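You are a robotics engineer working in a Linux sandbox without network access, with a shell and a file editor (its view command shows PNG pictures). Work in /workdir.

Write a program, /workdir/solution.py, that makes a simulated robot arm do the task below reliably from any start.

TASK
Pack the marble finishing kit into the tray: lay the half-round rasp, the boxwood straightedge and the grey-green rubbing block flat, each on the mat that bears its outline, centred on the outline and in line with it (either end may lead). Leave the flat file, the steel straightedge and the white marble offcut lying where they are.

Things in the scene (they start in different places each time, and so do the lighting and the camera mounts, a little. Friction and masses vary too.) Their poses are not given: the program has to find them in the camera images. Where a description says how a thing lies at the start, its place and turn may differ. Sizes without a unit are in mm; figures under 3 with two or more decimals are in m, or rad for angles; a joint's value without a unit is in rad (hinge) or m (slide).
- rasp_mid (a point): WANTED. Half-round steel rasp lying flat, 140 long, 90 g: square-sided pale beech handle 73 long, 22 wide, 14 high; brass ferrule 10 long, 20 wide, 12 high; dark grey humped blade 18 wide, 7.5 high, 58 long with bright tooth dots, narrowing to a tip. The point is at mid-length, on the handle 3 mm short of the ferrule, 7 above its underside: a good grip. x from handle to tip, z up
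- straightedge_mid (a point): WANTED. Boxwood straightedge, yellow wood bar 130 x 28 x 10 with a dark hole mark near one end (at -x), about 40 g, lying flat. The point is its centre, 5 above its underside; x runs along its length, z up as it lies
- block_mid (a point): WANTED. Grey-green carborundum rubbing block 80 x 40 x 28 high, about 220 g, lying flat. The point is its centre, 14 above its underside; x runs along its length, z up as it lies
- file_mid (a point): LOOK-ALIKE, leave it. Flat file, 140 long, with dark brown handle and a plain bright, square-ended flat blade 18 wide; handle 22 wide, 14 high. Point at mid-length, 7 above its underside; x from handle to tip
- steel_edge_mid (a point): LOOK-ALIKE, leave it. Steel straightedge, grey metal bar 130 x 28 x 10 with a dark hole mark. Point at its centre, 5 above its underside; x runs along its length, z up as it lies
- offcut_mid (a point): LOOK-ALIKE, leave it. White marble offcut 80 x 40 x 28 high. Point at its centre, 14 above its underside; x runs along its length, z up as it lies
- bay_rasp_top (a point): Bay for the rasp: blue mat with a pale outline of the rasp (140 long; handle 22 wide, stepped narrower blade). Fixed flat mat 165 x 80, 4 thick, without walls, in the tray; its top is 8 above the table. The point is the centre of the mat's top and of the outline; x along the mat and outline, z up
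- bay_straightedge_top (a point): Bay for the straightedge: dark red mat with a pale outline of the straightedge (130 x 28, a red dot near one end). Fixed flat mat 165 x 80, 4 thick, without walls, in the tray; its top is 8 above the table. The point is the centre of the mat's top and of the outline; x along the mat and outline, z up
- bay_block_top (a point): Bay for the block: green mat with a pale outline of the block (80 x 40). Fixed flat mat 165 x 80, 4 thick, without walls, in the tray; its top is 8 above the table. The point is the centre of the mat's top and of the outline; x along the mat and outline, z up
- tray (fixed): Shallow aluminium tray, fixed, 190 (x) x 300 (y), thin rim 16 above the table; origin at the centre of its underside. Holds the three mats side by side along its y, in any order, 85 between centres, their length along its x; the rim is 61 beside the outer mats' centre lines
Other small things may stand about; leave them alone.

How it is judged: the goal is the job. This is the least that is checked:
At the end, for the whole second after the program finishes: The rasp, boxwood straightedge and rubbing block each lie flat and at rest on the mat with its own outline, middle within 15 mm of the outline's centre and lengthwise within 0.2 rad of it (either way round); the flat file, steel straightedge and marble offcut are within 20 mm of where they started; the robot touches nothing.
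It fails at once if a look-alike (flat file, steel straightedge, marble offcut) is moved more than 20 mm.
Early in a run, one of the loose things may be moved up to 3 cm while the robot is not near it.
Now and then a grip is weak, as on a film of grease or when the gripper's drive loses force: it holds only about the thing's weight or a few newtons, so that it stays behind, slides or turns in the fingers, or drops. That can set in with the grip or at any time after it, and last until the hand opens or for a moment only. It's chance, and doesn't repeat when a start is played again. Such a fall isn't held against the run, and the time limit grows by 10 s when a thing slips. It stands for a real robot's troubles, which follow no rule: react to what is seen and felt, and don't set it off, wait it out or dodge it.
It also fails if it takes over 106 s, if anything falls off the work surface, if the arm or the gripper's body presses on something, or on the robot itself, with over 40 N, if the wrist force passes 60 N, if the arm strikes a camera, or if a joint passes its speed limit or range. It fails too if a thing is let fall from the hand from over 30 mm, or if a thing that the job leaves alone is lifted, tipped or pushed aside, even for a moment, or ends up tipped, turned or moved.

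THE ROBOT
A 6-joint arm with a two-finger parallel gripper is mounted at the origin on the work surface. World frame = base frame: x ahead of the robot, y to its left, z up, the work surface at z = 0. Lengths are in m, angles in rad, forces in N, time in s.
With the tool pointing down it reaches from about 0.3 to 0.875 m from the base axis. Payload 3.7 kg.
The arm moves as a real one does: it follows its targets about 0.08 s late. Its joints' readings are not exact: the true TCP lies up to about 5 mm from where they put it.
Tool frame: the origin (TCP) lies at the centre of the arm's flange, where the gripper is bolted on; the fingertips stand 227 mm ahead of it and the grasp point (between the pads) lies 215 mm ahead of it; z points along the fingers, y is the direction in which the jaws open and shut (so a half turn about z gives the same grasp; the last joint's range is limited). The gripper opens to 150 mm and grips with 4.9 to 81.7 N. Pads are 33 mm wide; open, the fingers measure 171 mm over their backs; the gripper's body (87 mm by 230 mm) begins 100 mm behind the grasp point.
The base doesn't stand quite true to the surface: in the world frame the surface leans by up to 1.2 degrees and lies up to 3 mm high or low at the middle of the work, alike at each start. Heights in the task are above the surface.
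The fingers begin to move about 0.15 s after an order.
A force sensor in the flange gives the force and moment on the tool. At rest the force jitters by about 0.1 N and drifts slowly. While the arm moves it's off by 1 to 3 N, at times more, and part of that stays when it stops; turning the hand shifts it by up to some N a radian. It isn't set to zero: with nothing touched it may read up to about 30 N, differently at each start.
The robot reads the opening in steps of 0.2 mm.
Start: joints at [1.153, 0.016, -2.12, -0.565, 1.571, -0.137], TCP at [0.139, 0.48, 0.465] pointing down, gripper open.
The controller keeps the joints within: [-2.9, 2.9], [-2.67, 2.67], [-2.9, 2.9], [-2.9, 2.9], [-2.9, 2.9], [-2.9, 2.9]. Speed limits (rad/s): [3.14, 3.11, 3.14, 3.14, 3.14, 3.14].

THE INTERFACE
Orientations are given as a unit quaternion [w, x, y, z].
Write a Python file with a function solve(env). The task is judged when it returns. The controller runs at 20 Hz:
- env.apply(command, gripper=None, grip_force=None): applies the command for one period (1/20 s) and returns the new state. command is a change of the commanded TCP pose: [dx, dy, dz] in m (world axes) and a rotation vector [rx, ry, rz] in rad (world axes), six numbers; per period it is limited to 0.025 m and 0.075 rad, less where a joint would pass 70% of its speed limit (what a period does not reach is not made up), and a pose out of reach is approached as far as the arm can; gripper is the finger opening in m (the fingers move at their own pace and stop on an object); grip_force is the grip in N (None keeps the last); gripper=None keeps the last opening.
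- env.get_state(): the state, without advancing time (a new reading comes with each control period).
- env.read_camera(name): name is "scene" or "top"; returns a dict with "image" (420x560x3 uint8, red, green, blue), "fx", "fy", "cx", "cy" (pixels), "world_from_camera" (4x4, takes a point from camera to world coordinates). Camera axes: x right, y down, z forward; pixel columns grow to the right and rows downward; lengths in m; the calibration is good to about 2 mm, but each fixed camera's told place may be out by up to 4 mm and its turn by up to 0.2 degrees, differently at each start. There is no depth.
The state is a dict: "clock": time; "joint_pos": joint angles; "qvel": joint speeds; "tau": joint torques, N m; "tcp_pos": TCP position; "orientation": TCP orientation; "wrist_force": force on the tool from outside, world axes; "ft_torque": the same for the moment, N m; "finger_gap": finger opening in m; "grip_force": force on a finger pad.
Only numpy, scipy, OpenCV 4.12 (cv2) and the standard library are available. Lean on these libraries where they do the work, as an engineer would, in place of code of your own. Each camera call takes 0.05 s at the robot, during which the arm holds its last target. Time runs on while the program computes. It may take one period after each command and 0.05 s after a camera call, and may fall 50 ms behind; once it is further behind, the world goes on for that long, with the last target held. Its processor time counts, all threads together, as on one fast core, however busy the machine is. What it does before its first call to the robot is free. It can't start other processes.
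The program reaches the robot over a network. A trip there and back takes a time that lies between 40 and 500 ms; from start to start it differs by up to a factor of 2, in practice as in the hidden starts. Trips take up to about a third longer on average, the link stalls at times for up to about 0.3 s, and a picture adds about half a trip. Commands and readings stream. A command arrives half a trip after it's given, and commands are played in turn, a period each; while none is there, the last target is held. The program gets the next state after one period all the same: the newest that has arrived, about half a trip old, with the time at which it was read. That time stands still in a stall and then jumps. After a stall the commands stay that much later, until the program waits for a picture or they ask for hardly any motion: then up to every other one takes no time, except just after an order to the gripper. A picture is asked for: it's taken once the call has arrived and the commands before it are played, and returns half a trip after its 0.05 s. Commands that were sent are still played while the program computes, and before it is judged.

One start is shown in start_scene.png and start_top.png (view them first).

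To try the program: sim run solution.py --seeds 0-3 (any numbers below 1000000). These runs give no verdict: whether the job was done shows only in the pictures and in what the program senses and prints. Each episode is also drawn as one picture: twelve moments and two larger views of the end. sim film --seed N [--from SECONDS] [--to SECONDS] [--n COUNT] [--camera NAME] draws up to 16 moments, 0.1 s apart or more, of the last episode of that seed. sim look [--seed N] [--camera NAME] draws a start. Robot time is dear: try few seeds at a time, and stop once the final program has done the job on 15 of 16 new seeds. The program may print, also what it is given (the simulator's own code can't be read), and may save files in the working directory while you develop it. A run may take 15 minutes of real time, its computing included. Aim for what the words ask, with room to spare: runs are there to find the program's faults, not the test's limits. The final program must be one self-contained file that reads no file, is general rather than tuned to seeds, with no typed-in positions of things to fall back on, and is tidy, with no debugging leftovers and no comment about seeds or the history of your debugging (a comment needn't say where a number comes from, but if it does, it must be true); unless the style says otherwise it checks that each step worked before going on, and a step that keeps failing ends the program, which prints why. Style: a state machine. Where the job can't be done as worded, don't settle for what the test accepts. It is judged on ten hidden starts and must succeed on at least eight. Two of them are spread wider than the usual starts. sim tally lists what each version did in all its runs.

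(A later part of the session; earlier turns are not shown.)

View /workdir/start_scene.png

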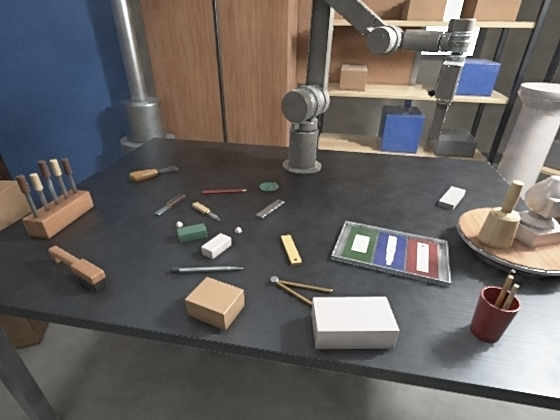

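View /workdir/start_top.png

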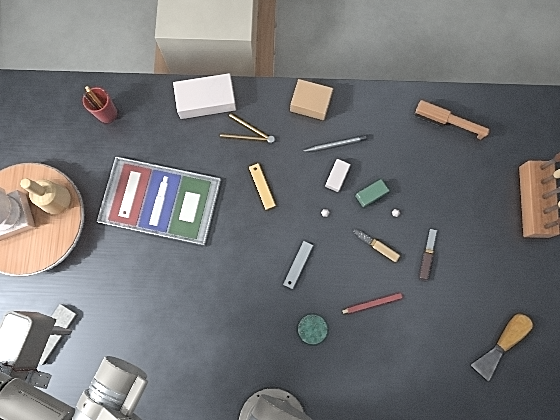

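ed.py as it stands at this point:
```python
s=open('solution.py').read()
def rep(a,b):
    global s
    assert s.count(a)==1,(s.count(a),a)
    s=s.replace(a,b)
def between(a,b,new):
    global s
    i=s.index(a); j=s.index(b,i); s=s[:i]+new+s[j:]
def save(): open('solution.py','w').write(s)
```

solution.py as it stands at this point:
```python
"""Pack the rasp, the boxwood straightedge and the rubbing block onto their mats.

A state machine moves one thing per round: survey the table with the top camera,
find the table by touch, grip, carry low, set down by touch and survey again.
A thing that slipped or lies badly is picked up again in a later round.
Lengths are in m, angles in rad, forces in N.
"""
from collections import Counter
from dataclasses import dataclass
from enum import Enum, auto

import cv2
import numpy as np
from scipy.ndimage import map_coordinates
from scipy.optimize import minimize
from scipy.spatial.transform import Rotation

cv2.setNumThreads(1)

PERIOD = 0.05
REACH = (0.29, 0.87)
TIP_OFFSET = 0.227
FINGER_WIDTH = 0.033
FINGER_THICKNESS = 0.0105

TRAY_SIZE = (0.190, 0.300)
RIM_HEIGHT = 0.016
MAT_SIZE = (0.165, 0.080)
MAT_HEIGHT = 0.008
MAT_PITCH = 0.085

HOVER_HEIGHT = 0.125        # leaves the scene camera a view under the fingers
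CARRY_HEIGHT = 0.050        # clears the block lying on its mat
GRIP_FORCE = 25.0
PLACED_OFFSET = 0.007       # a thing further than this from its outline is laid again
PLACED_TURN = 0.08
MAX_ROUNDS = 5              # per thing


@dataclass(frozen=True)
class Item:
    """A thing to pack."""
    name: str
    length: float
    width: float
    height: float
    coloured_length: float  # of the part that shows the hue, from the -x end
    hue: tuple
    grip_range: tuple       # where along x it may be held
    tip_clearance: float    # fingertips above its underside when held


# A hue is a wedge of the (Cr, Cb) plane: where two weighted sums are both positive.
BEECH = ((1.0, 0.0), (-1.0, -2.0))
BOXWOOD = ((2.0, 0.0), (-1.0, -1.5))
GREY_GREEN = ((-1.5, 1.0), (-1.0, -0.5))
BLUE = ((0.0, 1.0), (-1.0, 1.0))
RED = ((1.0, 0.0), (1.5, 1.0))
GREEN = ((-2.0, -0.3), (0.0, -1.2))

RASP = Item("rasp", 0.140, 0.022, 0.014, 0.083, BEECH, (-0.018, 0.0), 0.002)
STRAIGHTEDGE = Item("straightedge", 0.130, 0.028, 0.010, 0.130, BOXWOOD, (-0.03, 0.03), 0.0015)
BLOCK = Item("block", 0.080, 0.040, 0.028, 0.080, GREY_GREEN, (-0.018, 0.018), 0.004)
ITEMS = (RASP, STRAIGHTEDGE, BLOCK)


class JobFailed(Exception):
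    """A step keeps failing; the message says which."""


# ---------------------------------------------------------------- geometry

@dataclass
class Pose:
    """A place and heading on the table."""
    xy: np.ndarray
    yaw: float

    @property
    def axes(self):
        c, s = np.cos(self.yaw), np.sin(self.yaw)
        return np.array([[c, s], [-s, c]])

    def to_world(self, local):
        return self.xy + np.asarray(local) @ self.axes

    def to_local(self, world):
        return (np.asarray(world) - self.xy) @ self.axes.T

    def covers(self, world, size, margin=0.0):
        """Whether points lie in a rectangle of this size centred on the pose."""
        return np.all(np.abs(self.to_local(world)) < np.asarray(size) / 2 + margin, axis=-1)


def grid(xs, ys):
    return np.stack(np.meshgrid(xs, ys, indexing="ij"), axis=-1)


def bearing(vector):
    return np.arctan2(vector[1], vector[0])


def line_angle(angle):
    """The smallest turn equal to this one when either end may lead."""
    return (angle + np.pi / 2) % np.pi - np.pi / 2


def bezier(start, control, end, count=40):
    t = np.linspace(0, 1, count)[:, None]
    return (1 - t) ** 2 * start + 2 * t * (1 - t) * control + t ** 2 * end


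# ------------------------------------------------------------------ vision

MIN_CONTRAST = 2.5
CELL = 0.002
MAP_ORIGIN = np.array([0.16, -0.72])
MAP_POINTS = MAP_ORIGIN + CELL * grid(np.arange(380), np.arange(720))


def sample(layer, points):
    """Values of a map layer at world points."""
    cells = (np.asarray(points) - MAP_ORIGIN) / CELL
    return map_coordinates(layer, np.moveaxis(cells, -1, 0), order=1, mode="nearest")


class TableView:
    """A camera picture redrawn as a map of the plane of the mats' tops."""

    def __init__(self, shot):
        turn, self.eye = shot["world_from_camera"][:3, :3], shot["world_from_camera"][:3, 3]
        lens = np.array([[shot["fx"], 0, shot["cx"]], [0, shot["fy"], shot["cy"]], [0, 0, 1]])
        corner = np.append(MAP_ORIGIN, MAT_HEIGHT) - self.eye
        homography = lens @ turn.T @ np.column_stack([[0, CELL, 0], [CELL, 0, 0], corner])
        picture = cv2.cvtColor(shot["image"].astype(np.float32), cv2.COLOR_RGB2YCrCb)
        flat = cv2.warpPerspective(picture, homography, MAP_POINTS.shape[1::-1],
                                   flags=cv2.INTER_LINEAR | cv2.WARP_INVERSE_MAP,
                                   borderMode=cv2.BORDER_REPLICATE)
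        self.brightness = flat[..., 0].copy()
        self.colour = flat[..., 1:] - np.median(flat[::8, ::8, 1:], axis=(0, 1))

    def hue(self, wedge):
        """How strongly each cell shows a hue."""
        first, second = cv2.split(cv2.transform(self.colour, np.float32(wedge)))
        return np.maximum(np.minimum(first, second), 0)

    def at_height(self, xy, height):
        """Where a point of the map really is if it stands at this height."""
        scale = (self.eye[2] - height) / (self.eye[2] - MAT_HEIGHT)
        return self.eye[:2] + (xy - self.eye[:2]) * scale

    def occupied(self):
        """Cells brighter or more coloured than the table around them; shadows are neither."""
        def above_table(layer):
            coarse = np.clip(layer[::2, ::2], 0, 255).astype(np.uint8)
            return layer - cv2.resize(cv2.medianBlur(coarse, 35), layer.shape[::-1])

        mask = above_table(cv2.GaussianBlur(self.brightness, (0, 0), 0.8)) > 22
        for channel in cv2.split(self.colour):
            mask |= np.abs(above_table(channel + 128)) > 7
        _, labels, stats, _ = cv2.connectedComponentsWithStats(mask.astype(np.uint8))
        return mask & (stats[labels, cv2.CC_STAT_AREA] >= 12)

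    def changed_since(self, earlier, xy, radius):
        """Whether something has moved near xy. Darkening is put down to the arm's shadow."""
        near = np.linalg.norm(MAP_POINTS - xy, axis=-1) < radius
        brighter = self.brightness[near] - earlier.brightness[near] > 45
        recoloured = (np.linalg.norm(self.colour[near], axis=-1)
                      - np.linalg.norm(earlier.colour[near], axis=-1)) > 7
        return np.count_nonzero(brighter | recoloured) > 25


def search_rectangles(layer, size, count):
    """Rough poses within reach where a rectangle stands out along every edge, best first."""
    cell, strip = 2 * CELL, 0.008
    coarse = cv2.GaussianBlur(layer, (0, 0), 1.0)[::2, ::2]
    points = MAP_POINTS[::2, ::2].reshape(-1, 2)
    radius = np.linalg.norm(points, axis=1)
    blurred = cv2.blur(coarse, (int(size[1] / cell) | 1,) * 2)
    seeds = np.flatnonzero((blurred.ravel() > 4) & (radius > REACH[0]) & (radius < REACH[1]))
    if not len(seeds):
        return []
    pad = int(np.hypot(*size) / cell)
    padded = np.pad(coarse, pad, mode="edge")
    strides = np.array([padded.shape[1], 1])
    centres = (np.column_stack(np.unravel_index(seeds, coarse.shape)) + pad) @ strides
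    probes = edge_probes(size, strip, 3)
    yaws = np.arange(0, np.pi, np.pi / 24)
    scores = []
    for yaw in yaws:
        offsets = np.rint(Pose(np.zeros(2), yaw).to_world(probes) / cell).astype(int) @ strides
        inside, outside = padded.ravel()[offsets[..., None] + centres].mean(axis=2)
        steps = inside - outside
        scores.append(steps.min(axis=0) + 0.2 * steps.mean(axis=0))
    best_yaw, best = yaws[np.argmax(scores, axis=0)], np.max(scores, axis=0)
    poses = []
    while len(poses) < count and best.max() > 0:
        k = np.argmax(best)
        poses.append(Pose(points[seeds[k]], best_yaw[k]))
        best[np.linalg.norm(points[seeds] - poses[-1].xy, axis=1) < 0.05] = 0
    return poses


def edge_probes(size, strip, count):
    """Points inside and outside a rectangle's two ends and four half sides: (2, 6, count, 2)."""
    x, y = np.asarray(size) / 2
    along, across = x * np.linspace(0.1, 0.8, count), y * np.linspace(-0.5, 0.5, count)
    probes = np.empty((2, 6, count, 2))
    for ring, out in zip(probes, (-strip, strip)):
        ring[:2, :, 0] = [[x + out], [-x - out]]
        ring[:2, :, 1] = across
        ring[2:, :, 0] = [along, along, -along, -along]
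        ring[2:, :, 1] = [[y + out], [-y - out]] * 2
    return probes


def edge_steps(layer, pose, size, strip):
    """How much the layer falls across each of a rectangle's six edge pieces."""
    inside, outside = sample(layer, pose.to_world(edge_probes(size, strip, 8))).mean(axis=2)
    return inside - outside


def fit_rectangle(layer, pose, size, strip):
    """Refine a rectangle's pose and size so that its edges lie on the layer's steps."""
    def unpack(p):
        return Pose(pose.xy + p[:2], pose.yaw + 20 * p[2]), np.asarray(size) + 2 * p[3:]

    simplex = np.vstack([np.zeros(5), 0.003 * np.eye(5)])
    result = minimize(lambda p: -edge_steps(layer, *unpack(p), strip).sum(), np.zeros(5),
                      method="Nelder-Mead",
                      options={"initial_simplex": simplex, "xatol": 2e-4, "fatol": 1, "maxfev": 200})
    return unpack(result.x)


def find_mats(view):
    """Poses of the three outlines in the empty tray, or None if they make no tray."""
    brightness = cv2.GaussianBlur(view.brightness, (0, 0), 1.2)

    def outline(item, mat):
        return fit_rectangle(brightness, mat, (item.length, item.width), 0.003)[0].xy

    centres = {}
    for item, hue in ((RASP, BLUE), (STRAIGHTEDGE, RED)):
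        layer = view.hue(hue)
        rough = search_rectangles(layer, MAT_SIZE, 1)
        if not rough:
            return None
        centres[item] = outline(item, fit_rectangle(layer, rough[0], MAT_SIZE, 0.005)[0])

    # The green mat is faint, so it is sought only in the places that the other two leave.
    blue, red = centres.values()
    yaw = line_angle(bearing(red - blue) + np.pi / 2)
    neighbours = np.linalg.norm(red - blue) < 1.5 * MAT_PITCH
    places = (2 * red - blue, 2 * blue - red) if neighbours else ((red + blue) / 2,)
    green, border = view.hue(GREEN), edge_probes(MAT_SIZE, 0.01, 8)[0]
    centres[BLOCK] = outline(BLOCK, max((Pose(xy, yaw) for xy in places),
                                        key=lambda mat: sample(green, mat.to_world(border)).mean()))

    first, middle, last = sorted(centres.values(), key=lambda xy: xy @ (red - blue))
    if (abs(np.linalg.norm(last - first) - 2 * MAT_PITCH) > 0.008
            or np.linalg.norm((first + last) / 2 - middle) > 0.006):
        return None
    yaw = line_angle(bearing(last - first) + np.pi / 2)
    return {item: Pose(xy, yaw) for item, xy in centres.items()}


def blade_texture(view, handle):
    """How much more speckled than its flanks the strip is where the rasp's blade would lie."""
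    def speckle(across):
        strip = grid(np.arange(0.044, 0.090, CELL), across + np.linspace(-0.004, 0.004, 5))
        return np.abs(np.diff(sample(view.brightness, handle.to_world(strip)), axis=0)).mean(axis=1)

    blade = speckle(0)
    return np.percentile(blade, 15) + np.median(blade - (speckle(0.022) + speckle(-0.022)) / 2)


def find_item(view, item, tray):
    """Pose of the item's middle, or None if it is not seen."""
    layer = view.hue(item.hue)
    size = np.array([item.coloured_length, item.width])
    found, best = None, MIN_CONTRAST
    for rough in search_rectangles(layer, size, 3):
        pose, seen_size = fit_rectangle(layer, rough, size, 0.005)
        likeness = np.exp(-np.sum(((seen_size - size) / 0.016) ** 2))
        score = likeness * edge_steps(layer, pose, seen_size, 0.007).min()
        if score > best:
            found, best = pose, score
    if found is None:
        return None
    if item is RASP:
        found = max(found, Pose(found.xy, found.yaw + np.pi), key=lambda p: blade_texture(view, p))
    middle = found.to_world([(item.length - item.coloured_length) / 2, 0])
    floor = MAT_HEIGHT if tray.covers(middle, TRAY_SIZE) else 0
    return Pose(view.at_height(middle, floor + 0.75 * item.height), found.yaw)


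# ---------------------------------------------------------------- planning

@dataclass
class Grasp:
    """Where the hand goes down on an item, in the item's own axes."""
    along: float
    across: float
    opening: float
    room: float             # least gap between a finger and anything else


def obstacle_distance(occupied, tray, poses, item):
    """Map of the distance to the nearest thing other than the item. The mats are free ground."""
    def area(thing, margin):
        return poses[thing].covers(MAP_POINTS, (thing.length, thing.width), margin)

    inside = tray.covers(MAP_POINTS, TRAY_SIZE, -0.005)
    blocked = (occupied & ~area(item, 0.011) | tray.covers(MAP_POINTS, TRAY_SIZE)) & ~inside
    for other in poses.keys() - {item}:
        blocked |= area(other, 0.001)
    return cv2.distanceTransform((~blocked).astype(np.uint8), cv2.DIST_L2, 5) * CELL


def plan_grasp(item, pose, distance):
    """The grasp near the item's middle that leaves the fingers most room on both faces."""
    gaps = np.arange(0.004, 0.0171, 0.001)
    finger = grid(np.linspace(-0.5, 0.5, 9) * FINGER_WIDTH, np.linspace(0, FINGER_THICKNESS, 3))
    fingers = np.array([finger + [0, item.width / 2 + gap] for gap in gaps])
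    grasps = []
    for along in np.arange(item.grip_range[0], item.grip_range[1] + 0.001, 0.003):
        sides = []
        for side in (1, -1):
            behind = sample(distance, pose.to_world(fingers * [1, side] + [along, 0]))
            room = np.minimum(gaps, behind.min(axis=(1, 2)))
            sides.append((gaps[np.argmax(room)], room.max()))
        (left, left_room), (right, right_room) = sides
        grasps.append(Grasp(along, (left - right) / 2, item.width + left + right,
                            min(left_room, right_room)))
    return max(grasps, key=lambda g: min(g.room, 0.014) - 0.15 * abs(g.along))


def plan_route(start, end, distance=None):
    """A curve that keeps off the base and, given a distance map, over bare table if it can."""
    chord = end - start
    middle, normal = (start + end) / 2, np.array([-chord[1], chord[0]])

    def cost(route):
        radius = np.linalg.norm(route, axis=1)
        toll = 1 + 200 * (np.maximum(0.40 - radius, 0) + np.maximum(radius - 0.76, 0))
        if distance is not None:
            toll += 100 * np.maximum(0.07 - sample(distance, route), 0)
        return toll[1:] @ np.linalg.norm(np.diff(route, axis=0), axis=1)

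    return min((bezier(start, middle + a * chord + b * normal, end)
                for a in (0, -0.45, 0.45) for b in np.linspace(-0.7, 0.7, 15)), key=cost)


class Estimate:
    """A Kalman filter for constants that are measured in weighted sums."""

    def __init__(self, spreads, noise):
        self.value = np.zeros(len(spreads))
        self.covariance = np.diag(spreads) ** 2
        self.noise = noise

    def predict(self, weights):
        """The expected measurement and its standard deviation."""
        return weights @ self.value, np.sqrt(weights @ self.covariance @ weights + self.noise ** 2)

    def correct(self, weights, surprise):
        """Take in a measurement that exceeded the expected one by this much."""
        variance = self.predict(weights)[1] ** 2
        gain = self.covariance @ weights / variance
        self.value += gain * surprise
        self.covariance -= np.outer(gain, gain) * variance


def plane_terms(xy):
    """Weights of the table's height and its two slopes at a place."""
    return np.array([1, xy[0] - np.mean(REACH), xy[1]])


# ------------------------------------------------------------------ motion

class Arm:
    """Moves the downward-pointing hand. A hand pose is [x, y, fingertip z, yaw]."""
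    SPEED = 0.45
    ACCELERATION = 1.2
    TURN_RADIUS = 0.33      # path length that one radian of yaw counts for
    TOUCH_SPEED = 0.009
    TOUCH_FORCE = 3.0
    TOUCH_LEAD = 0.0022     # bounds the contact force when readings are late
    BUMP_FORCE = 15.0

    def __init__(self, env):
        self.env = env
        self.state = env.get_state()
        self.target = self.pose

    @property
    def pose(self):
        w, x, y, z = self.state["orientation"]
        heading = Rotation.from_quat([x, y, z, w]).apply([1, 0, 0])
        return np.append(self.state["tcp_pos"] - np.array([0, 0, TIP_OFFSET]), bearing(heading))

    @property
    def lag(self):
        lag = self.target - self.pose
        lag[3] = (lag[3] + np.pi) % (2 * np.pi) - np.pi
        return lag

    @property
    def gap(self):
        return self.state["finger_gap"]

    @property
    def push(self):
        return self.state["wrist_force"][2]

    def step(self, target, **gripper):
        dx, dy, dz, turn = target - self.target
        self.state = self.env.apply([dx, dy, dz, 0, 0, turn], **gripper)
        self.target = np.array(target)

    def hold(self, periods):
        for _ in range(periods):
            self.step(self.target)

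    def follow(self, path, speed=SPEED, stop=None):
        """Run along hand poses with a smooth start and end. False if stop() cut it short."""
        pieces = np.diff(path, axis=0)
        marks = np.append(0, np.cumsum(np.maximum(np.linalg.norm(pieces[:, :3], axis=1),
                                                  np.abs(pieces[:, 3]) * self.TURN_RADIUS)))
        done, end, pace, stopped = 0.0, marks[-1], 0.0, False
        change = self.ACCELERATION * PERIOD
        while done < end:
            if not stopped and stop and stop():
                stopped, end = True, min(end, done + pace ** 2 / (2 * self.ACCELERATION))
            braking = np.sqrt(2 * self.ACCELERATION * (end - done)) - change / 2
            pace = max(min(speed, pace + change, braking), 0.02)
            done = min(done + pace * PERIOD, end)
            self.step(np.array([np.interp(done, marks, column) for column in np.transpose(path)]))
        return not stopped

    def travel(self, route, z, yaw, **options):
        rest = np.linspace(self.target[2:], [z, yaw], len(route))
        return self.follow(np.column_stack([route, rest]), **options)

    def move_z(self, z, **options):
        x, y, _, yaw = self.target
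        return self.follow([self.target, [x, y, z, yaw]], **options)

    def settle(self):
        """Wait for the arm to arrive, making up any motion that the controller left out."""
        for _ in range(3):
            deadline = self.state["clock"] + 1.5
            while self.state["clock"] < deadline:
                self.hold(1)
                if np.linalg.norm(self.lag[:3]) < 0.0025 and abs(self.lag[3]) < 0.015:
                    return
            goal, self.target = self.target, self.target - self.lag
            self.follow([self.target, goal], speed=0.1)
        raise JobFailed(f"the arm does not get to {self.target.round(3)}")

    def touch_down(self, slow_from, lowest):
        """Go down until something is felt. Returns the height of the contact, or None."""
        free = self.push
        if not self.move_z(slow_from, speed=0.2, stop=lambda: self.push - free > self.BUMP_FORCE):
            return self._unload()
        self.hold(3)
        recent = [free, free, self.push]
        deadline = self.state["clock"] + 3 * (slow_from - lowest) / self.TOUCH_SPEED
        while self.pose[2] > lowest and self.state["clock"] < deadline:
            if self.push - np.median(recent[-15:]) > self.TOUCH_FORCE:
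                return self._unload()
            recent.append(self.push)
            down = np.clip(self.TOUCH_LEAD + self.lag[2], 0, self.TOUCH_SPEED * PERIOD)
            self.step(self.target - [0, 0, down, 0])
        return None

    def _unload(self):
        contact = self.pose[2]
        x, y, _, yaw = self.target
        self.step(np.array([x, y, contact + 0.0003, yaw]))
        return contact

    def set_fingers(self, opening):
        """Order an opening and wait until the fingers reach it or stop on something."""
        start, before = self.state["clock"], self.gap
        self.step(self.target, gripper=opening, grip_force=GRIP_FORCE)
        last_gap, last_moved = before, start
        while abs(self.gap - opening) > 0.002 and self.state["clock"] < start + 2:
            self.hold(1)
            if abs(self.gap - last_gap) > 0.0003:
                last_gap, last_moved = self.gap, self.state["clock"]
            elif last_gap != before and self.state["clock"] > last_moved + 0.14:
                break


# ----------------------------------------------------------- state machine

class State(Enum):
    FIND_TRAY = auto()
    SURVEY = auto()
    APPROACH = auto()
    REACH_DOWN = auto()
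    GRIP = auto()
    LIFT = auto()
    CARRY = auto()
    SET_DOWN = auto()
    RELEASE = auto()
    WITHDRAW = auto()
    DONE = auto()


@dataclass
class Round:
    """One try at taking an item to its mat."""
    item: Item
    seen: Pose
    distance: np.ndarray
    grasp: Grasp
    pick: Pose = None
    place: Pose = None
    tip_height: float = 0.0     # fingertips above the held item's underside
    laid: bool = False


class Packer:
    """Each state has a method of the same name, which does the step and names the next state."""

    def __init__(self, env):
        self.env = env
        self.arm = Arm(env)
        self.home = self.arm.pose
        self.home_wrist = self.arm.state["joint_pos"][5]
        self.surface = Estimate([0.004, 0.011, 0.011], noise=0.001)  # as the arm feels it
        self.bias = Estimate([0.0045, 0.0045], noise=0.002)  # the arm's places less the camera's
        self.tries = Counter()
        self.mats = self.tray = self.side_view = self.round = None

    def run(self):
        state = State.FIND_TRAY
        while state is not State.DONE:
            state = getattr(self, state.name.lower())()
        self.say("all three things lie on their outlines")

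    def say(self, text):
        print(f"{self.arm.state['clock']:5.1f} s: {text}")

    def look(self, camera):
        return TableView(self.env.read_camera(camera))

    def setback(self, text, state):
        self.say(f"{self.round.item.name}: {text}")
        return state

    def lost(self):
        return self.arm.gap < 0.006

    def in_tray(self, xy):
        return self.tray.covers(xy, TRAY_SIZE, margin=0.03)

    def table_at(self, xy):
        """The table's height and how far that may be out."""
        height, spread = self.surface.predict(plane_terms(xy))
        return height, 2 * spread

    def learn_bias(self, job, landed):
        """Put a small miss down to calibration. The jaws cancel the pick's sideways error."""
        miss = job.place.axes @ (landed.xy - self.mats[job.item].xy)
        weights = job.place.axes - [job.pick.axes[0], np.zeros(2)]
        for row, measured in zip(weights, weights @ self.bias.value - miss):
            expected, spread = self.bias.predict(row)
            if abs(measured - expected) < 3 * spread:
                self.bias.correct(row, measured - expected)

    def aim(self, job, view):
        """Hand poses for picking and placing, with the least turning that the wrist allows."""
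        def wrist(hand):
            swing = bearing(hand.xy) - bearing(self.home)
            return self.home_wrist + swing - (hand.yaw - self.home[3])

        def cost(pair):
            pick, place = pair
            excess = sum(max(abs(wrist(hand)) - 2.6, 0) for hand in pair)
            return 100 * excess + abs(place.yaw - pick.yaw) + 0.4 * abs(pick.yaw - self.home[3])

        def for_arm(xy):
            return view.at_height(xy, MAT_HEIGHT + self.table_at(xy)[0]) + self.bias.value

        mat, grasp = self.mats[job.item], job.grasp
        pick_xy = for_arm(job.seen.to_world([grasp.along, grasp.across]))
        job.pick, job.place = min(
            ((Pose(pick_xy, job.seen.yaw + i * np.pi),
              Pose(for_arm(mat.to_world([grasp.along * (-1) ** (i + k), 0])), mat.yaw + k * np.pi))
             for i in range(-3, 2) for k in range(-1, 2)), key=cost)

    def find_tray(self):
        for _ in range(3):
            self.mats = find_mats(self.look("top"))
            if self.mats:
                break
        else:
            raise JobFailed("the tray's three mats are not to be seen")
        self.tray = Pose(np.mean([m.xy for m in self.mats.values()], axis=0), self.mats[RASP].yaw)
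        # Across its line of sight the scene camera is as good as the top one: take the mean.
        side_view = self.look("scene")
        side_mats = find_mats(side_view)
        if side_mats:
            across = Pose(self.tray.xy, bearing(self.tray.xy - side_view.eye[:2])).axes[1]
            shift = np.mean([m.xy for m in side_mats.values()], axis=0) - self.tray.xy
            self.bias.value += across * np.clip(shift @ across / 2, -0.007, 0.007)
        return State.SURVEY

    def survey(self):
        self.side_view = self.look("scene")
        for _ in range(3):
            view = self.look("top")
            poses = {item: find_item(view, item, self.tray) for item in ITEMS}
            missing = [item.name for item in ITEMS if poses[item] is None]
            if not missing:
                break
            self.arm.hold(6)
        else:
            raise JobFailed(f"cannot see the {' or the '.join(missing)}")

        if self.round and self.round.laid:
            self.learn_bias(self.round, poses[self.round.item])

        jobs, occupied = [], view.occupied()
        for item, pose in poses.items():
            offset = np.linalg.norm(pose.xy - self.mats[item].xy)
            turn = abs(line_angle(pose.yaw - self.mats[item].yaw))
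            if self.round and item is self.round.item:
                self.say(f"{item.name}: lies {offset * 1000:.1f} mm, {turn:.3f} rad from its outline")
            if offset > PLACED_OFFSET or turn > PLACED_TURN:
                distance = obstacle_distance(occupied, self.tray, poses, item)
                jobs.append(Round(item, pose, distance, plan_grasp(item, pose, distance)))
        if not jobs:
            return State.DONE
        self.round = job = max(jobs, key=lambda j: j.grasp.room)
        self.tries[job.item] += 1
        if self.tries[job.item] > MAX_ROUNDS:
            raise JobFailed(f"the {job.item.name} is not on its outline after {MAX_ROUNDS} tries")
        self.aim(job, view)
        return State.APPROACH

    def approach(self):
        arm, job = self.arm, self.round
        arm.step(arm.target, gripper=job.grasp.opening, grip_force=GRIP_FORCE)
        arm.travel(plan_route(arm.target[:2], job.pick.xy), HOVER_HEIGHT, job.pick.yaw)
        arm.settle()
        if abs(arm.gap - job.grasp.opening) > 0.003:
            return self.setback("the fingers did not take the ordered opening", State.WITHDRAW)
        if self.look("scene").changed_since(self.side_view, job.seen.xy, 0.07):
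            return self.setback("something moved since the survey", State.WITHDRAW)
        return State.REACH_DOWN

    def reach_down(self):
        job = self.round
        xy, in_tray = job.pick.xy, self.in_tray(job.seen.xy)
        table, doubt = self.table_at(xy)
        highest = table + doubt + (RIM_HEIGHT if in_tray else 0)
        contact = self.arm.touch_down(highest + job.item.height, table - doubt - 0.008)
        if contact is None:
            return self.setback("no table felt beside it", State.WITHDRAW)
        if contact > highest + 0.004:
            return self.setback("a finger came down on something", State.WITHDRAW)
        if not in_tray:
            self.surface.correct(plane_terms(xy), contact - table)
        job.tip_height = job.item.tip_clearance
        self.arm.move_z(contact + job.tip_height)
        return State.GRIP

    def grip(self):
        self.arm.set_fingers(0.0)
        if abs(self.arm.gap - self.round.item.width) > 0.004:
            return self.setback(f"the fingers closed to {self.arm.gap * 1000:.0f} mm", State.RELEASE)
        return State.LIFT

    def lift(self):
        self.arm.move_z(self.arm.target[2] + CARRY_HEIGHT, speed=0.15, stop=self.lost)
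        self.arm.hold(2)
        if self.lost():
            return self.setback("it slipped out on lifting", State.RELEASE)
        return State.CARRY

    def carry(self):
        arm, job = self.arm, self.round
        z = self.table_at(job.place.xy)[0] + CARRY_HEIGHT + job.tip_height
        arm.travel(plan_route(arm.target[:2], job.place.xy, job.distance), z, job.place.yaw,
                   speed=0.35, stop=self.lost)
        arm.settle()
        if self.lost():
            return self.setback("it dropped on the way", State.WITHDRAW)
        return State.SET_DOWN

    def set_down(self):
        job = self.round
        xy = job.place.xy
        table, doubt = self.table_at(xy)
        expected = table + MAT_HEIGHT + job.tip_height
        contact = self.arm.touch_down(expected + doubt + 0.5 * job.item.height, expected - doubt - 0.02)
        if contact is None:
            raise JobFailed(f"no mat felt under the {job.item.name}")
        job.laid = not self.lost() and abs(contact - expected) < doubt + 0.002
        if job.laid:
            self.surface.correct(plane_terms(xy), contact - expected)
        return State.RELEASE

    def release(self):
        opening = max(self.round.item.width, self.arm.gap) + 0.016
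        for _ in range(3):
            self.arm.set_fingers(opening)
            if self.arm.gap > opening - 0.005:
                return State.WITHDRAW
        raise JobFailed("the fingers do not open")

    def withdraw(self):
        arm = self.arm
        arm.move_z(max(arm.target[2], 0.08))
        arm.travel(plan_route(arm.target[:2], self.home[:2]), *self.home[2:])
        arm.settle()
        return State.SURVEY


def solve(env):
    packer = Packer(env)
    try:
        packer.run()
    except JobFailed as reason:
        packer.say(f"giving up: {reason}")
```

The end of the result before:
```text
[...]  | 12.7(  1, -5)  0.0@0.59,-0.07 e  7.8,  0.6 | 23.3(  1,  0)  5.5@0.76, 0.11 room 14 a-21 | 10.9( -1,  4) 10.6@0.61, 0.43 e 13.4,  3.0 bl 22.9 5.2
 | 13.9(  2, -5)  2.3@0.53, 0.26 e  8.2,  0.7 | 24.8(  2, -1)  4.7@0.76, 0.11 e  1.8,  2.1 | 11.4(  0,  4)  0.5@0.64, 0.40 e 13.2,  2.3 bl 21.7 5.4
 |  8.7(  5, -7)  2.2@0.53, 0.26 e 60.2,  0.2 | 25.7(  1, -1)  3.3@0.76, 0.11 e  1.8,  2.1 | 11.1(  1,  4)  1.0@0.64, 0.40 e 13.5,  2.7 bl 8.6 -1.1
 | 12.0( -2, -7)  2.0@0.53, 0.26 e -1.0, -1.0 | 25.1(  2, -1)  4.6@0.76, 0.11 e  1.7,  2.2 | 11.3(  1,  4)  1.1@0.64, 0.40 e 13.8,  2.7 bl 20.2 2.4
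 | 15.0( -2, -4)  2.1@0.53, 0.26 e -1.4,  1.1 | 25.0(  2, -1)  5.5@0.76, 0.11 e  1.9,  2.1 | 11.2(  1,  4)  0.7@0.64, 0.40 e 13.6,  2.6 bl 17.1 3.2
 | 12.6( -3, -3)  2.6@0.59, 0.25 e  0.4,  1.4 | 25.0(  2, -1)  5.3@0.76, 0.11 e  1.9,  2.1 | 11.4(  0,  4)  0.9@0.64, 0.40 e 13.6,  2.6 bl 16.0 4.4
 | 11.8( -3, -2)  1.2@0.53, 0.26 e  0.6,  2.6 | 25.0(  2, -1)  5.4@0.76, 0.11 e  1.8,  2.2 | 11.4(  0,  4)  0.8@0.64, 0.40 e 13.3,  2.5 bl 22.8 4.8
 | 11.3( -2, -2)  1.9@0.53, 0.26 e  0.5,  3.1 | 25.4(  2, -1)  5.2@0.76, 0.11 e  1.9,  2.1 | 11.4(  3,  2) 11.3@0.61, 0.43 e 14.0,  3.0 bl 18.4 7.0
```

```bash
cd /workdir; cat > e3.py <<'E'
from ed import *
rep("BEECH = ((1.0, 0.0)","BEECH = ((1.3, 0.0)")
rep("PLACED_OFFSET = 0.007","PLACED_OFFSET = 0.008")
rep('''np.mean(REACH), xy[1]])
''','''np.mean(REACH), xy[1]])


def shift_terms(xy):
    """How a shift and a small turn of the whole table move a place."""
    return np.array([[1, 0, -xy[1]], [0, 1, xy[0] - np.mean(REACH)]])
''')
between("        self.surface = Estimate","        self.tries",'''        # The leaning table as the arm feels it, and the step from the camera's map to the arm's.
        self.surface = Estimate([0.004, 0.011, 0.011], noise=0.0015)
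        self.bias = Estimate([0.0045, 0.0045, 0.005], noise=0.002)
''')
rep("        weights = job.place.axes - [job.pick.axes[0], np.zeros(2)]\n","""        weights = job.place.axes @ shift_terms(job.place.xy)
        weights[0] -= job.pick.axes[0] @ shift_terms(job.pick.xy)
""")
rep("            return view.at_height(xy, MAT_HEIGHT + self.table_at(xy)[0]) + self.bias.value","""            levelled = view.at_height(xy, MAT_HEIGHT + self.table_at(xy)[0])
            return levelled + shift_terms(xy) @ self.bias.value""")
rep("0.4 * abs(pick.yaw","0.1 * abs(pick.yaw")
save()
E
python3 e3.py; mkdir -p old; mv data/r_* old; cat solution.py wrap.py > dev.py; sim run dev.py --seeds 0-5
```

```text
seed 0: stopped at 0.52 s: the program stopped with an error, or used up its computing time (0.52 s, 0.05 s of it while the program computed)
  peaks (forces smoothed over 0.04 s; joint_speed as a share of its limit): {'wrist_N': 0.01, 'joint_speed': 0.0}
  printed:
    Traceback (most recent call last):
      File "/workdir/dev.py", line 764, in solve
        try: p.run()
             ~~~~~^^
      File "/workdir/dev.py", line 547, in run
        state = getattr(self, state.name.lower())()
      File "/workdir/dev.py", line 753, in g
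        rec.st=n; k=len(rec.log); t=p.arm.state['clock']; f0=p.arm.push; r=f(); j=p.round
                                                                           ~^^
      File "/workdir/dev.py", line 617, in find_tray
        self.bias.value += across * np.clip(shift @ across / 2, -0.007, 0.007)
    ValueError: operands could not be broadcast together with shapes (3,) (2,) (3,) 
    tag 286880
seed 1: stopped at 0.40 s: the program stopped with an error, or used up its computing time (0.4 s, 0.05 s of it while the program computed)
  peaks (forces smoothed over 0.04 s; joint_speed as a share of its limit): {'wrist_N': 0.01, 'joint_speed': 0.0}
  printed:
    Traceback (most recent call last):
      File "/workdir/dev.py", line 764, in solve
        try: p.run()
             ~~~~~^^
      File "/workdir/dev.py", line 547, in run
        state = getattr(self, state.name.lower())()
      File "/workdir/dev.py", line 753, in g
        rec.st=n; k=len(rec.log); t=p.arm.state['clock']; f0=p.arm.push; r=f(); j=p.round
                                                                           ~^^
      File "/workdir/dev.py", line 617, in find_tray
        self.bias.value += across * np.clip(shift @ across / 2, -0.007, 0.007)
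    ValueError: operands could not be broadcast together with shapes (3,) (2,) (3,) 
    tag 158300
seed 2: stopped at 0.43 s: the program stopped with an error, or used up its computing time (0.43 s, 0.05 s of it while the program computed)
  peaks (forces smoothed over 0.04 s; joint_speed as a share of its limit): {'wrist_N': 0.01, 'joint_speed': 0.0}
  printed:
    Traceback (most recent call last):
      File "/workdir/dev.py", line 764, in solve
        try: p.run()
             ~~~~~^^
      File "/workdir/dev.py", line 547, in run
        state = getattr(self, state.name.lower())()
      File "/workdir/dev.py", line 753, in g
        rec.st=n; k=len(rec.log); t=p.arm.state['clock']; f0=p.arm.push; r=f(); j=p.round
                                                                           ~^^
      File "/workdir/dev.py", line 617, in find_tray
        self.bias.value += across * np.clip(shift @ across / 2, -0.007, 0.007)
    ValueError: operands could not be broadcast together with shapes (3,) (2,) (3,) 
    tag 820702
seed 3: stopped at 0.42 s: the program stopped with an error, or used up its computing time (0.42 s, 0.05 s of it while the program computed)
  peaks (forces smoothed over 0.04 s; joint_speed as a share of its limit): {'wrist_N': 0.01, 'joint_speed': 0.0}
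  printed:
    Traceback (most recent call last):
      File "/workdir/dev.py", line 764, in solve
        try: p.run()
             ~~~~~^^
      File "/workdir/dev.py", line 547, in run
        state = getattr(self, state.name.lower())()
      File "/workdir/dev.py", line 753, in g
        rec.st=n; k=len(rec.log); t=p.arm.state['clock']; f0=p.arm.push; r=f(); j=p.round
                                                                           ~^^
      File "/workdir/dev.py", line 617, in find_tray
        self.bias.value += across * np.clip(shift @ across / 2, -0.007, 0.007)
    ValueError: operands could not be broadcast together with shapes (3,) (2,) (3,) 
    tag 077944
seed 4: stopped at 0.46 s: the program stopped with an error, or used up its computing time (0.46 s, 0.05 s of it while the program computed)
  peaks (forces smoothed over 0.04 s; joint_speed as a share of its limit): {'wrist_N': 0.01, 'joint_speed': 0.0}
  printed:
    Traceback (most recent call last):
      File "/workdir/dev.py", line 764, in solve
        try: p.run()
             ~~~~~^^
      File "/workdir/dev.py", line 547, in run
        state = getattr(self, state.name.lower())()
      File "/workdir/dev.py", line 753, in g
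        rec.st=n; k=len(rec.log); t=p.arm.state['clock']; f0=p.arm.push; r=f(); j=p.round
                                                                           ~^^
      File "/workdir/dev.py", line 617, in find_tray
        self.bias.value += across * np.clip(shift @ across / 2, -0.007, 0.007)
    ValueError: operands could not be broadcast together with shapes (3,) (2,) (3,) 
    tag 786596
seed 5: stopped at 0.39 s: the program stopped with an error, or used up its computing time (0.39 s, 0.05 s of it while the program computed)
  peaks (forces smoothed over 0.04 s; joint_speed as a share of its limit): {'wrist_N': 0.01, 'joint_speed': 0.0}
  printed:
    Traceback (most recent call last):
      File "/workdir/dev.py", line 764, in solve
        try: p.run()
             ~~~~~^^
      File "/workdir/dev.py", line 547, in run
        state = getattr(self, state.name.lower())()
      File "/workdir/dev.py", line 753, in g
        rec.st=n; k=len(rec.log); t=p.arm.state['clock']; f0=p.arm.push; r=f(); j=p.round
                                                                           ~^^
      File "/workdir/dev.py", line 617, in find_tray
        self.bias.value += across * np.clip(shift @ across / 2, -0.007, 0.007)
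    ValueError: operands could not be broadcast together with shapes (3,) (2,) (3,) 
    tag 109262
6 run
```

```bash
cd /workdir; cat > e4.py <<'E'
from ed import *
rep("self.bias.value += across","self.bias.value[:2] += across")
rep("MAX_ROUNDS = 5              # per thing\n","""MAX_ROUNDS = 5              # per thing
TIME_LIMIT = 106.0
RELAY_TIME = 18.0           # allowed for laying a thing again on its mat
""")
rep("""            return State.DONE
        self.round = job = max(jobs, key=lambda j: j.grasp.room)
""","""            return State.DONE
        off_mat = [j for j in jobs if not self.on_its_mat(j.item, j.seen)]
        if not off_mat and self.arm.state["clock"] > TIME_LIMIT - RELAY_TIME:
            raise JobFailed(f"no time is left to centre the {jobs[0].item.name} better")
        # The roomiest grasp goes first, while the calibration is least known.
        self.round = job = max(off_mat or jobs, key=lambda j: j.grasp.room)
""")
rep("    def table_at",'''    def on_its_mat(self, item, pose):
        corners = pose.to_world(grid([-0.5, 0.5], [-0.5, 0.5]) * [item.length, item.width])
        return self.mats[item].covers(corners, MAT_SIZE).all()

    def table_at''')
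save()
E
python3 e4.py; cat solution.py wrap.py > dev.py; sim run dev.py --seeds 0-3
```

```text
seed 0: ran (70.78 s, 1.02 s of it while the program computed)
  peaks (forces smoothed over 0.04 s; joint_speed as a share of its limit): {'wrist_N': 26.52, 'joint_speed': 0.44}
  printed:
    tag 286880
    find_ 0.0 surve 0.0 rasp al-0 op56 room17 b[-0.6 -2.7  0. ] appro 3.9 reach 6.7(z-6.9 F25) grip 0.7(21.8,25N) lift 0.6(21.8,25N) carry 2.7(21.8,25N) set_d 2.8(z16.1 F4) relea 0.4 withd 2.2
     19.9 s: rasp: lies 8.8 mm, 0.021 rad from its outline
    surve 0.0 block al-0 op74 room17 b[-0.6 -2.7  8.7] appro 3.0 reach 7.3(z-3.2 F17) grip 0.9(40.0,25N) lift 0.6(40.0,25N) carry 2.9(40.0,25N) set_d 3.4(z20.1 F6) relea 0.4 withd 2.0
     40.3 s: block: lies 6.1 mm, 0.009 rad from its outline
    surve 0.0 straightedge al-21 op60 room14 b[-5.5 -1.2  9.8] appro 2.8 reach 3.9(z-0.1 F20) grip 0.6(27.8,25N) lift 0.5(27.8,25N) carry 1.5(27.8,25N) set_d 2.5(z14.5 F5) relea 0.5 withd 2.1
     54.8 s: straightedge: lies 2.1 mm, 0.017 rad from its outline
    surve 0.0 rasp al-0 op56 room17 b[-5.6 -0.9  9.1] appro 2.1 reach 5.3(z13.7 F14) grip 0.6(21.8,25N) lift 0.5(21.8,25N) carry 0.4(21.8,25N) set_d 3.0(z16.0 F8) relea 0.4 withd 2.0
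     69.0 s: rasp: lies 2.1 mm, 0.001 rad from its outline
     69.0 s: all three things lie on their outlines
seed 1: ran (48.88 s, 0.78 s of it while the program computed)
  peaks (forces smoothed over 0.04 s; joint_speed as a share of its limit): {'wrist_N': 19.54, 'joint_speed': 0.39}
  printed:
    tag 158300
    find_ 0.0 surve 0.0 rasp al-0 op56 room17 b[-1.1 -4.3  0. ] appro 3.2 reach 4.3(z1.3 F16) grip 0.6(21.8,25N) lift 0.5(21.8,25N) carry 1.7(21.8,25N) set_d 2.2(z15.1 F5) relea 0.3 withd 2.0
     14.8 s: rasp: lies 3.0 mm, 0.010 rad from its outline
    surve 0.0 straightedge al-0 op62 room17 b[-0.9 -6.2  0. ] appro 2.6 reach 3.9(z-1.3 F18) grip 0.6(27.8,25N) lift 0.5(27.8,25N) carry 2.4(27.8,25N) set_d 2.2(z17.5 F5) relea 0.3 withd 1.9
     29.3 s: straightedge: lies 2.3 mm, 0.002 rad from its outline
    surve 0.0 block al-0 op74 room17 b[-0.2 -6.6  2. ] appro 2.8 reach 5.7(z-4.1 F19) grip 0.6(40.0,25N) lift 0.5(40.0,25N) carry 2.3(40.0,25N) set_d 3.5(z18.7 F6) relea 0.4 withd 2.0
     47.2 s: block: lies 4.4 mm, 0.013 rad from its outline
     47.2 s: all three things lie on their outlines
seed 2: ran (52.67 s, 0.82 s of it while the program computed)
  peaks (forces smoothed over 0.04 s; joint_speed as a share of its limit): {'wrist_N': 27.99, 'joint_speed': 0.44}
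  printed:
    tag 820702
    find_ 0.0 surve 0.0 rasp al-0 op56 room17 b[0.  0.4 0. ] appro 3.8 reach 6.0(z-6.8 F25) grip 0.7(21.8,25N) lift 0.6(21.8,25N) carry 2.2(21.8,25N) set_d 2.5(z14.1 F4) relea 0.4 withd 2.1
     18.2 s: rasp: lies 4.9 mm, 0.015 rad from its outline
    surve 0.0 straightedge al-0 op62 room17 b[-0.7  0.7  5.6] appro 2.6 reach 3.7(z0.6 F28) grip 0.7(27.8,25N) lift 0.5(27.8,25N) carry 1.6(27.8,25N) set_d 2.2(z15.1 F5) relea 0.4 withd 2.2
     32.2 s: straightedge: lies 2.2 mm, 0.011 rad from its outline
    surve 0.0 block al-0 op74 room17 b[-2.   0.4  6.5] appro 2.9 reach 7.0(z-2.7 F21) grip 0.6(40.0,25N) lift 0.5(40.0,25N) carry 1.7(40.0,25N) set_d 3.5(z15.3 F10) relea 0.4 withd 2.0
     50.9 s: block: lies 2.4 mm, 0.005 rad from its outline
     50.9 s: all three things lie on their outlines
seed 3: ran (61.24 s, 0.97 s of it while the program computed)
  peaks (forces smoothed over 0.04 s; joint_speed as a share of its limit): {'wrist_N': 25.65, 'joint_speed': 0.56}
  printed:
    tag 077944
    find_ 0.0 surve 0.0 rasp al-0 op56 room17 b[0.1 0.5 0. ] appro 2.8 reach 4.5(z0.1 F19) grip 0.7(21.8,25N) lift 0.6(21.8,25N) carry 1.5(21.8,25N) set_d 2.3(z16.4 F5) relea 0.4 withd 2.3
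     15.2 s: rasp: lies 3.1 mm, 0.025 rad from its outline
    surve 0.0 straightedge al-3 op59 room14 b[ 0.5  2.4 -0.8] appro 3.1 reach 4.0(z-4.9 F18) grip 0.6(27.8,25N) lift 0.6(27.8,25N) carry 2.3(27.8,25N) set_d 2.1(z14.7 F6) relea 0.4 withd 2.0
     30.2 s: straightedge: lies 8.3 mm, 0.006 rad from its outline
    surve 0.0 block al-0 op70 room12 b[-3.2  4.8  3.4] appro 2.7 reach 5.6(z-2.0 F23) grip 0.6(40.2,25N) lift 0.6(40.0,25N) carry 1.7(40.0,25N) set_d 3.5(z15.8 F7) relea 0.4 withd 1.9
     47.1 s: block: lies 0.9 mm, 0.021 rad from its outline
    surve 0.0 straightedge al-0 op62 room17 b[-3.4  4.6  3.1] appro 1.9 reach 4.4(z12.5 F25) grip 0.6(27.8,25N) lift 0.5(27.8,25N) carry 0.3(27.8,25N) set_d 2.2(z14.2 F11) relea 0.4 withd 2.0
     59.5 s: straightedge: lies 1.1 mm, 0.004 rad from its outline
     59.5 s: all three things lie on their outlines
seed 0 drawn, picture: /workdir/pics/film_35_0.png
seed 1 drawn, picture: /workdir/pics/film_35_1.png
seed 2 drawn, picture: /workdir/pics/film_35_2.png
seed 3 drawn, picture: /workdir/pics/film_35_3.png
4 run
```

View /workdir/pics/film_35_1.png

```bash
cd /workdir; sim run dev.py --seeds 4-9
```

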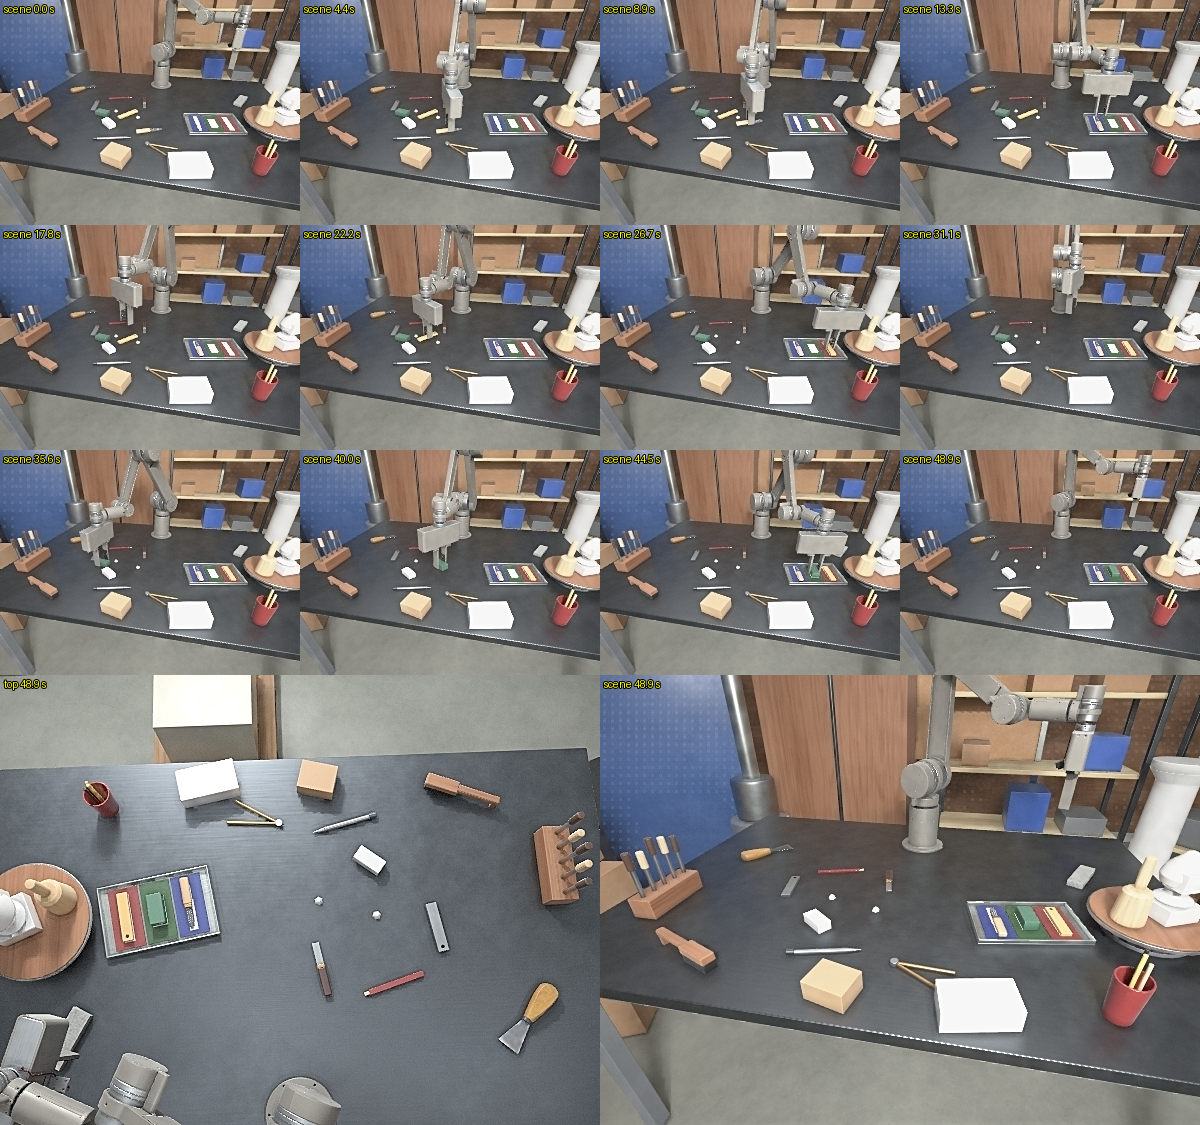

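```text
seed 4: ran (49.58 s, 0.77 s of it while the program computed)
  peaks (forces smoothed over 0.04 s; joint_speed as a share of its limit): {'wrist_N': 27.17, 'joint_speed': 0.62}
  printed:
    tag 786596
    find_ 0.0 surve 0.0 rasp al-0 op56 room17 b[-0. -0.  0.] appro 3.1 reach 5.3(z-0.9 F21) grip 0.7(21.8,25N) lift 0.5(21.8,25N) carry 1.6(21.8,25N) set_d 2.5(z14.8 F7) relea 0.4 withd 2.3
     16.4 s: rasp: lies 5.1 mm, 0.005 rad from its outline
    surve 0.0 straightedge al-0 op62 room17 b[0.4 2.3 5.5] appro 2.5 reach 3.7(z-0.5 F22) grip 0.6(27.8,25N) lift 0.5(27.8,25N) carry 1.9(27.8,25N) set_d 2.3(z16.9 F7) relea 0.4 withd 2.2
     30.4 s: straightedge: lies 0.7 mm, 0.009 rad from its outline
    surve 0.0 block al-0 op74 room17 b[0.4 2.6 5.5] appro 2.4 reach 6.5(z1.2 F25) grip 0.6(40.0,25N) lift 0.6(40.0,25N) carry 1.5(40.0,25N) set_d 3.4(z18.7 F5) relea 0.4 withd 2.0
     47.8 s: block: lies 1.9 mm, 0.006 rad from its outline
     47.8 s: all three things lie on their outlines
seed 5: ran (48.53 s, 0.76 s of it while the program computed)
  peaks (forces smoothed over 0.04 s; joint_speed as a share of its limit): {'wrist_N': 26.31, 'joint_speed': 0.62}
  printed:
    tag 109262
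    find_ 0.0 surve 0.0 rasp al-0 op56 room17 b[-0.4 -1.7  0. ] appro 3.3 reach 5.3(z-4.2 F21) grip 0.6(21.8,25N) lift 0.6(21.8,25N) carry 2.2(21.8,25N) set_d 2.5(z14.9 F4) relea 0.3 withd 2.0
     16.9 s: rasp: lies 7.2 mm, 0.002 rad from its outline
    surve 0.0 straightedge al-0 op62 room17 b[-3.2  1.2  4.4] appro 2.3 reach 3.3(z0.5 F24) grip 0.6(27.8,25N) lift 0.6(27.8,25N) carry 1.1(27.8,25N) set_d 2.0(z14.4 F8) relea 0.3 withd 1.9
     29.1 s: straightedge: lies 0.7 mm, 0.012 rad from its outline
    surve 0.0 block al-0 op68 room10 b[-3.4  1.4  3.8] appro 2.5 reach 6.2(z0.9 F18) grip 0.6(40.0,25N) lift 0.5(40.0,25N) carry 2.0(40.0,25N) set_d 3.2(z19.2 F7) relea 0.4 withd 2.2
     46.8 s: block: lies 1.8 mm, 0.029 rad from its outline
     46.8 s: all three things lie on their outlines
seed 6: ran (69.48 s, 1.22 s of it while the program computed)
  peaks (forces smoothed over 0.04 s; joint_speed as a share of its limit): {'wrist_N': 26.97, 'joint_speed': 0.6}
  printed:
    tag 156747
    find_ 0.0 surve 0.0 straightedge al-0 op62 room17 b[0.  0.5 0. ] appro 3.4 reach 5.0(z-3.4 F28) grip 0.7(27.8,25N) lift 0.5(27.8,25N) carry 2.2(27.8,25N) set_d 2.1(z15.3 F5) relea 0.4 withd 2.0
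     16.2 s: straightedge: lies 8.0 mm, 0.001 rad from its outline
     19.4 s: rasp: something moved since the survey
    surve 0.0 rasp al-0 op56 room17 b[-4.8  2.7  0.7] appro 3.2 withd 2.9
     22.3 s: rasp: lies 515.3 mm, 1.274 rad from its outline
    surve 0.0 rasp al-0 op56 room17 b[-4.8  2.7  0.7] appro 3.1 reach 4.7(z-5.4 F19) grip 0.6(21.8,25N) lift 0.6(21.8,25N) carry 2.2(21.8,25N) set_d 2.6(z14.0 F5) relea 0.4 withd 2.1
     38.5 s: rasp: lies 2.2 mm, 0.019 rad from its outline
    surve 0.0 block al-0 op74 room17 b[-4.9  3.3  1.7] appro 2.8 reach 5.9(z-0.4 F17) grip 0.6(40.0,25N) lift 0.5(39.8,13N) carry 1.0(39.8,25N) set_d 2.7(z18.1 F10) relea 0.4 withd 2.2
     54.5 s: block: lies 0.5 mm, 0.004 rad from its outline
    surve 0.0 straightedge al-0 op62 room17 b[-4.8  3.5  1.7] appro 2.2 reach 4.6(z12.6 F19) grip 0.6(27.8,25N) lift 0.5(27.8,25N) carry 0.3(27.8,25N) set_d 2.4(z14.3 F10) relea 0.4 withd 2.2
     67.8 s: straightedge: lies 3.2 mm, 0.011 rad from its outline
     67.8 s: all three things lie on their outlines
seed 7: ran (51.68 s, 0.86 s of it while the program computed)
  peaks (forces smoothed over 0.04 s; joint_speed as a share of its limit): {'wrist_N': 23.1, 'joint_speed': 0.49}
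  printed:
    tag 527591
    find_ 0.0 surve 0.0 rasp al-0 op56 room17 b[0.1 1.2 0. ] appro 3.7 reach 5.1(z-1.3 F17) grip 0.7(21.8,25N) lift 0.6(21.8,25N) carry 2.1(21.8,25N) set_d 2.8(z15.5 F9) relea 0.4 withd 1.9
     17.3 s: rasp: lies 2.2 mm, 0.003 rad from its outline
    surve 0.0 straightedge al-0 op62 room17 b[-1.3  1.4  1.9] appro 3.1 reach 4.2(z-4.1 F18) grip 0.6(27.8,25N) lift 0.6(27.8,25N) carry 2.2(27.8,25N) set_d 2.2(z14.8 F6) relea 0.4 withd 2.1
     32.7 s: straightedge: lies 3.7 mm, 0.003 rad from its outline
    surve 0.0 block al-0 op74 room17 b[-3.1  2.8  3.3] appro 2.6 reach 6.0(z-0.9 F22) grip 0.7(40.0,25N) lift 0.5(40.0,25N) carry 1.5(40.0,25N) set_d 3.4(z15.6 F9) relea 0.4 withd 2.1
     49.9 s: block: lies 0.8 mm, 0.013 rad from its outline
     49.9 s: all three things lie on their outlines
seed 8: ran (55.06 s, 0.95 s of it while the program computed)
  peaks (forces smoothed over 0.04 s; joint_speed as a share of its limit): {'wrist_N': 26.08, 'joint_speed': 0.59}
  printed:
    tag 140860
    find_ 0.0 surve 0.0 straightedge al-0 op62 room17 b[0.  0.6 0. ] appro 3.3 reach 4.0(z0.8 F16) grip 0.6(27.8,25N) lift 0.5(27.8,25N) carry 1.6(27.8,25N) set_d 2.4(z15.0 F9) relea 0.4 withd 1.9
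     14.8 s: straightedge: lies 1.4 mm, 0.017 rad from its outline
    surve 0.0 block al-0 op74 room17 b[-0.2  0.7  1.6] appro 3.4 reach 6.9(z-6.6 F15) grip 0.6(40.0,25N) lift 0.4(40.0,25N) carry 2.4(40.0,25N) set_d 3.2(z15.2 F10) relea 0.4 withd 2.1
     34.2 s: block: lies 7.8 mm, 0.009 rad from its outline
     36.8 s: rasp: something moved since the survey
    surve 0.0 rasp al-0 op44 room5 b[-5.6  2.3  4.2] appro 2.5 withd 2.2
     38.9 s: rasp: lies 359.5 mm, 1.413 rad from its outline
    surve 0.0 rasp al-0 op44 room4 b[-5.6  2.3  4.2] appro 2.7 reach 4.1(z-2.2 F27) grip 0.6(21.8,25N) lift 0.5(21.8,25N) carry 1.8(21.8,25N) set_d 2.4(z14.6 F5) relea 0.4 withd 2.0
     53.3 s: rasp: lies 2.7 mm, 0.011 rad from its outline
     53.3 s: all three things lie on their outlines
seed 9: ran (54.12 s, 0.96 s of it while the program computed)
  peaks (forces smoothed over 0.04 s; joint_speed as a share of its limit): {'wrist_N': 25.61, 'joint_speed': 0.48}
  printed:
    tag 203850
      3.2 s: rasp: something moved since the survey
    find_ 0.0 surve 0.0 rasp al-0 op56 room17 b[-0.1 -1.   0. ] appro 3.2 withd 2.5
      5.7 s: rasp: lies 388.8 mm, 0.561 rad from its outline
    surve 0.0 rasp al-0 op56 room17 b[-0.1 -1.   0. ] appro 2.8 reach 4.7(z-1.6 F19) grip 0.6(21.8,25N) lift 0.6(21.8,25N) carry 1.5(21.8,25N) set_d 2.2(z13.9 F9) relea 0.4 withd 2.2
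     20.7 s: rasp: lies 7.6 mm, 0.005 rad from its outline
    surve 0.0 straightedge al-0 op62 room17 b[-2.6  2.   6.6] appro 3.1 reach 3.8(z-4.2 F15) grip 0.6(27.8,25N) lift 0.6(27.8,25N) carry 2.2(27.8,25N) set_d 2.1(z15.2 F4) relea 0.4 withd 1.9
     35.4 s: straightedge: lies 3.0 mm, 0.006 rad from its outline
    surve 0.0 block al-0 op74 room17 b[-4.1  1.1  8. ] appro 2.7 reach 5.8(z-2.3 F25) grip 0.6(40.0,25N) lift 0.5(40.0,25N) carry 2.1(40.0,25N) set_d 3.0(z19.4 F7) relea 0.4 withd 2.0
     52.4 s: block: lies 5.9 mm, 0.011 rad from its outline
     52.4 s: all three things lie on their outlines
seed 4 drawn, picture: /workdir/pics/film_41_4.png
seed 5 drawn, picture: /workdir/pics/film_41_5.png
seed 6 drawn, picture: /workdir/pics/film_41_6.png
seed 7 drawn, picture: /workdir/pics/film_41_7.png
seed 8 drawn, picture: /workdir/pics/film_41_8.png
seed 9 drawn, picture: /workdir/pics/film_41_9.png
6 run
```

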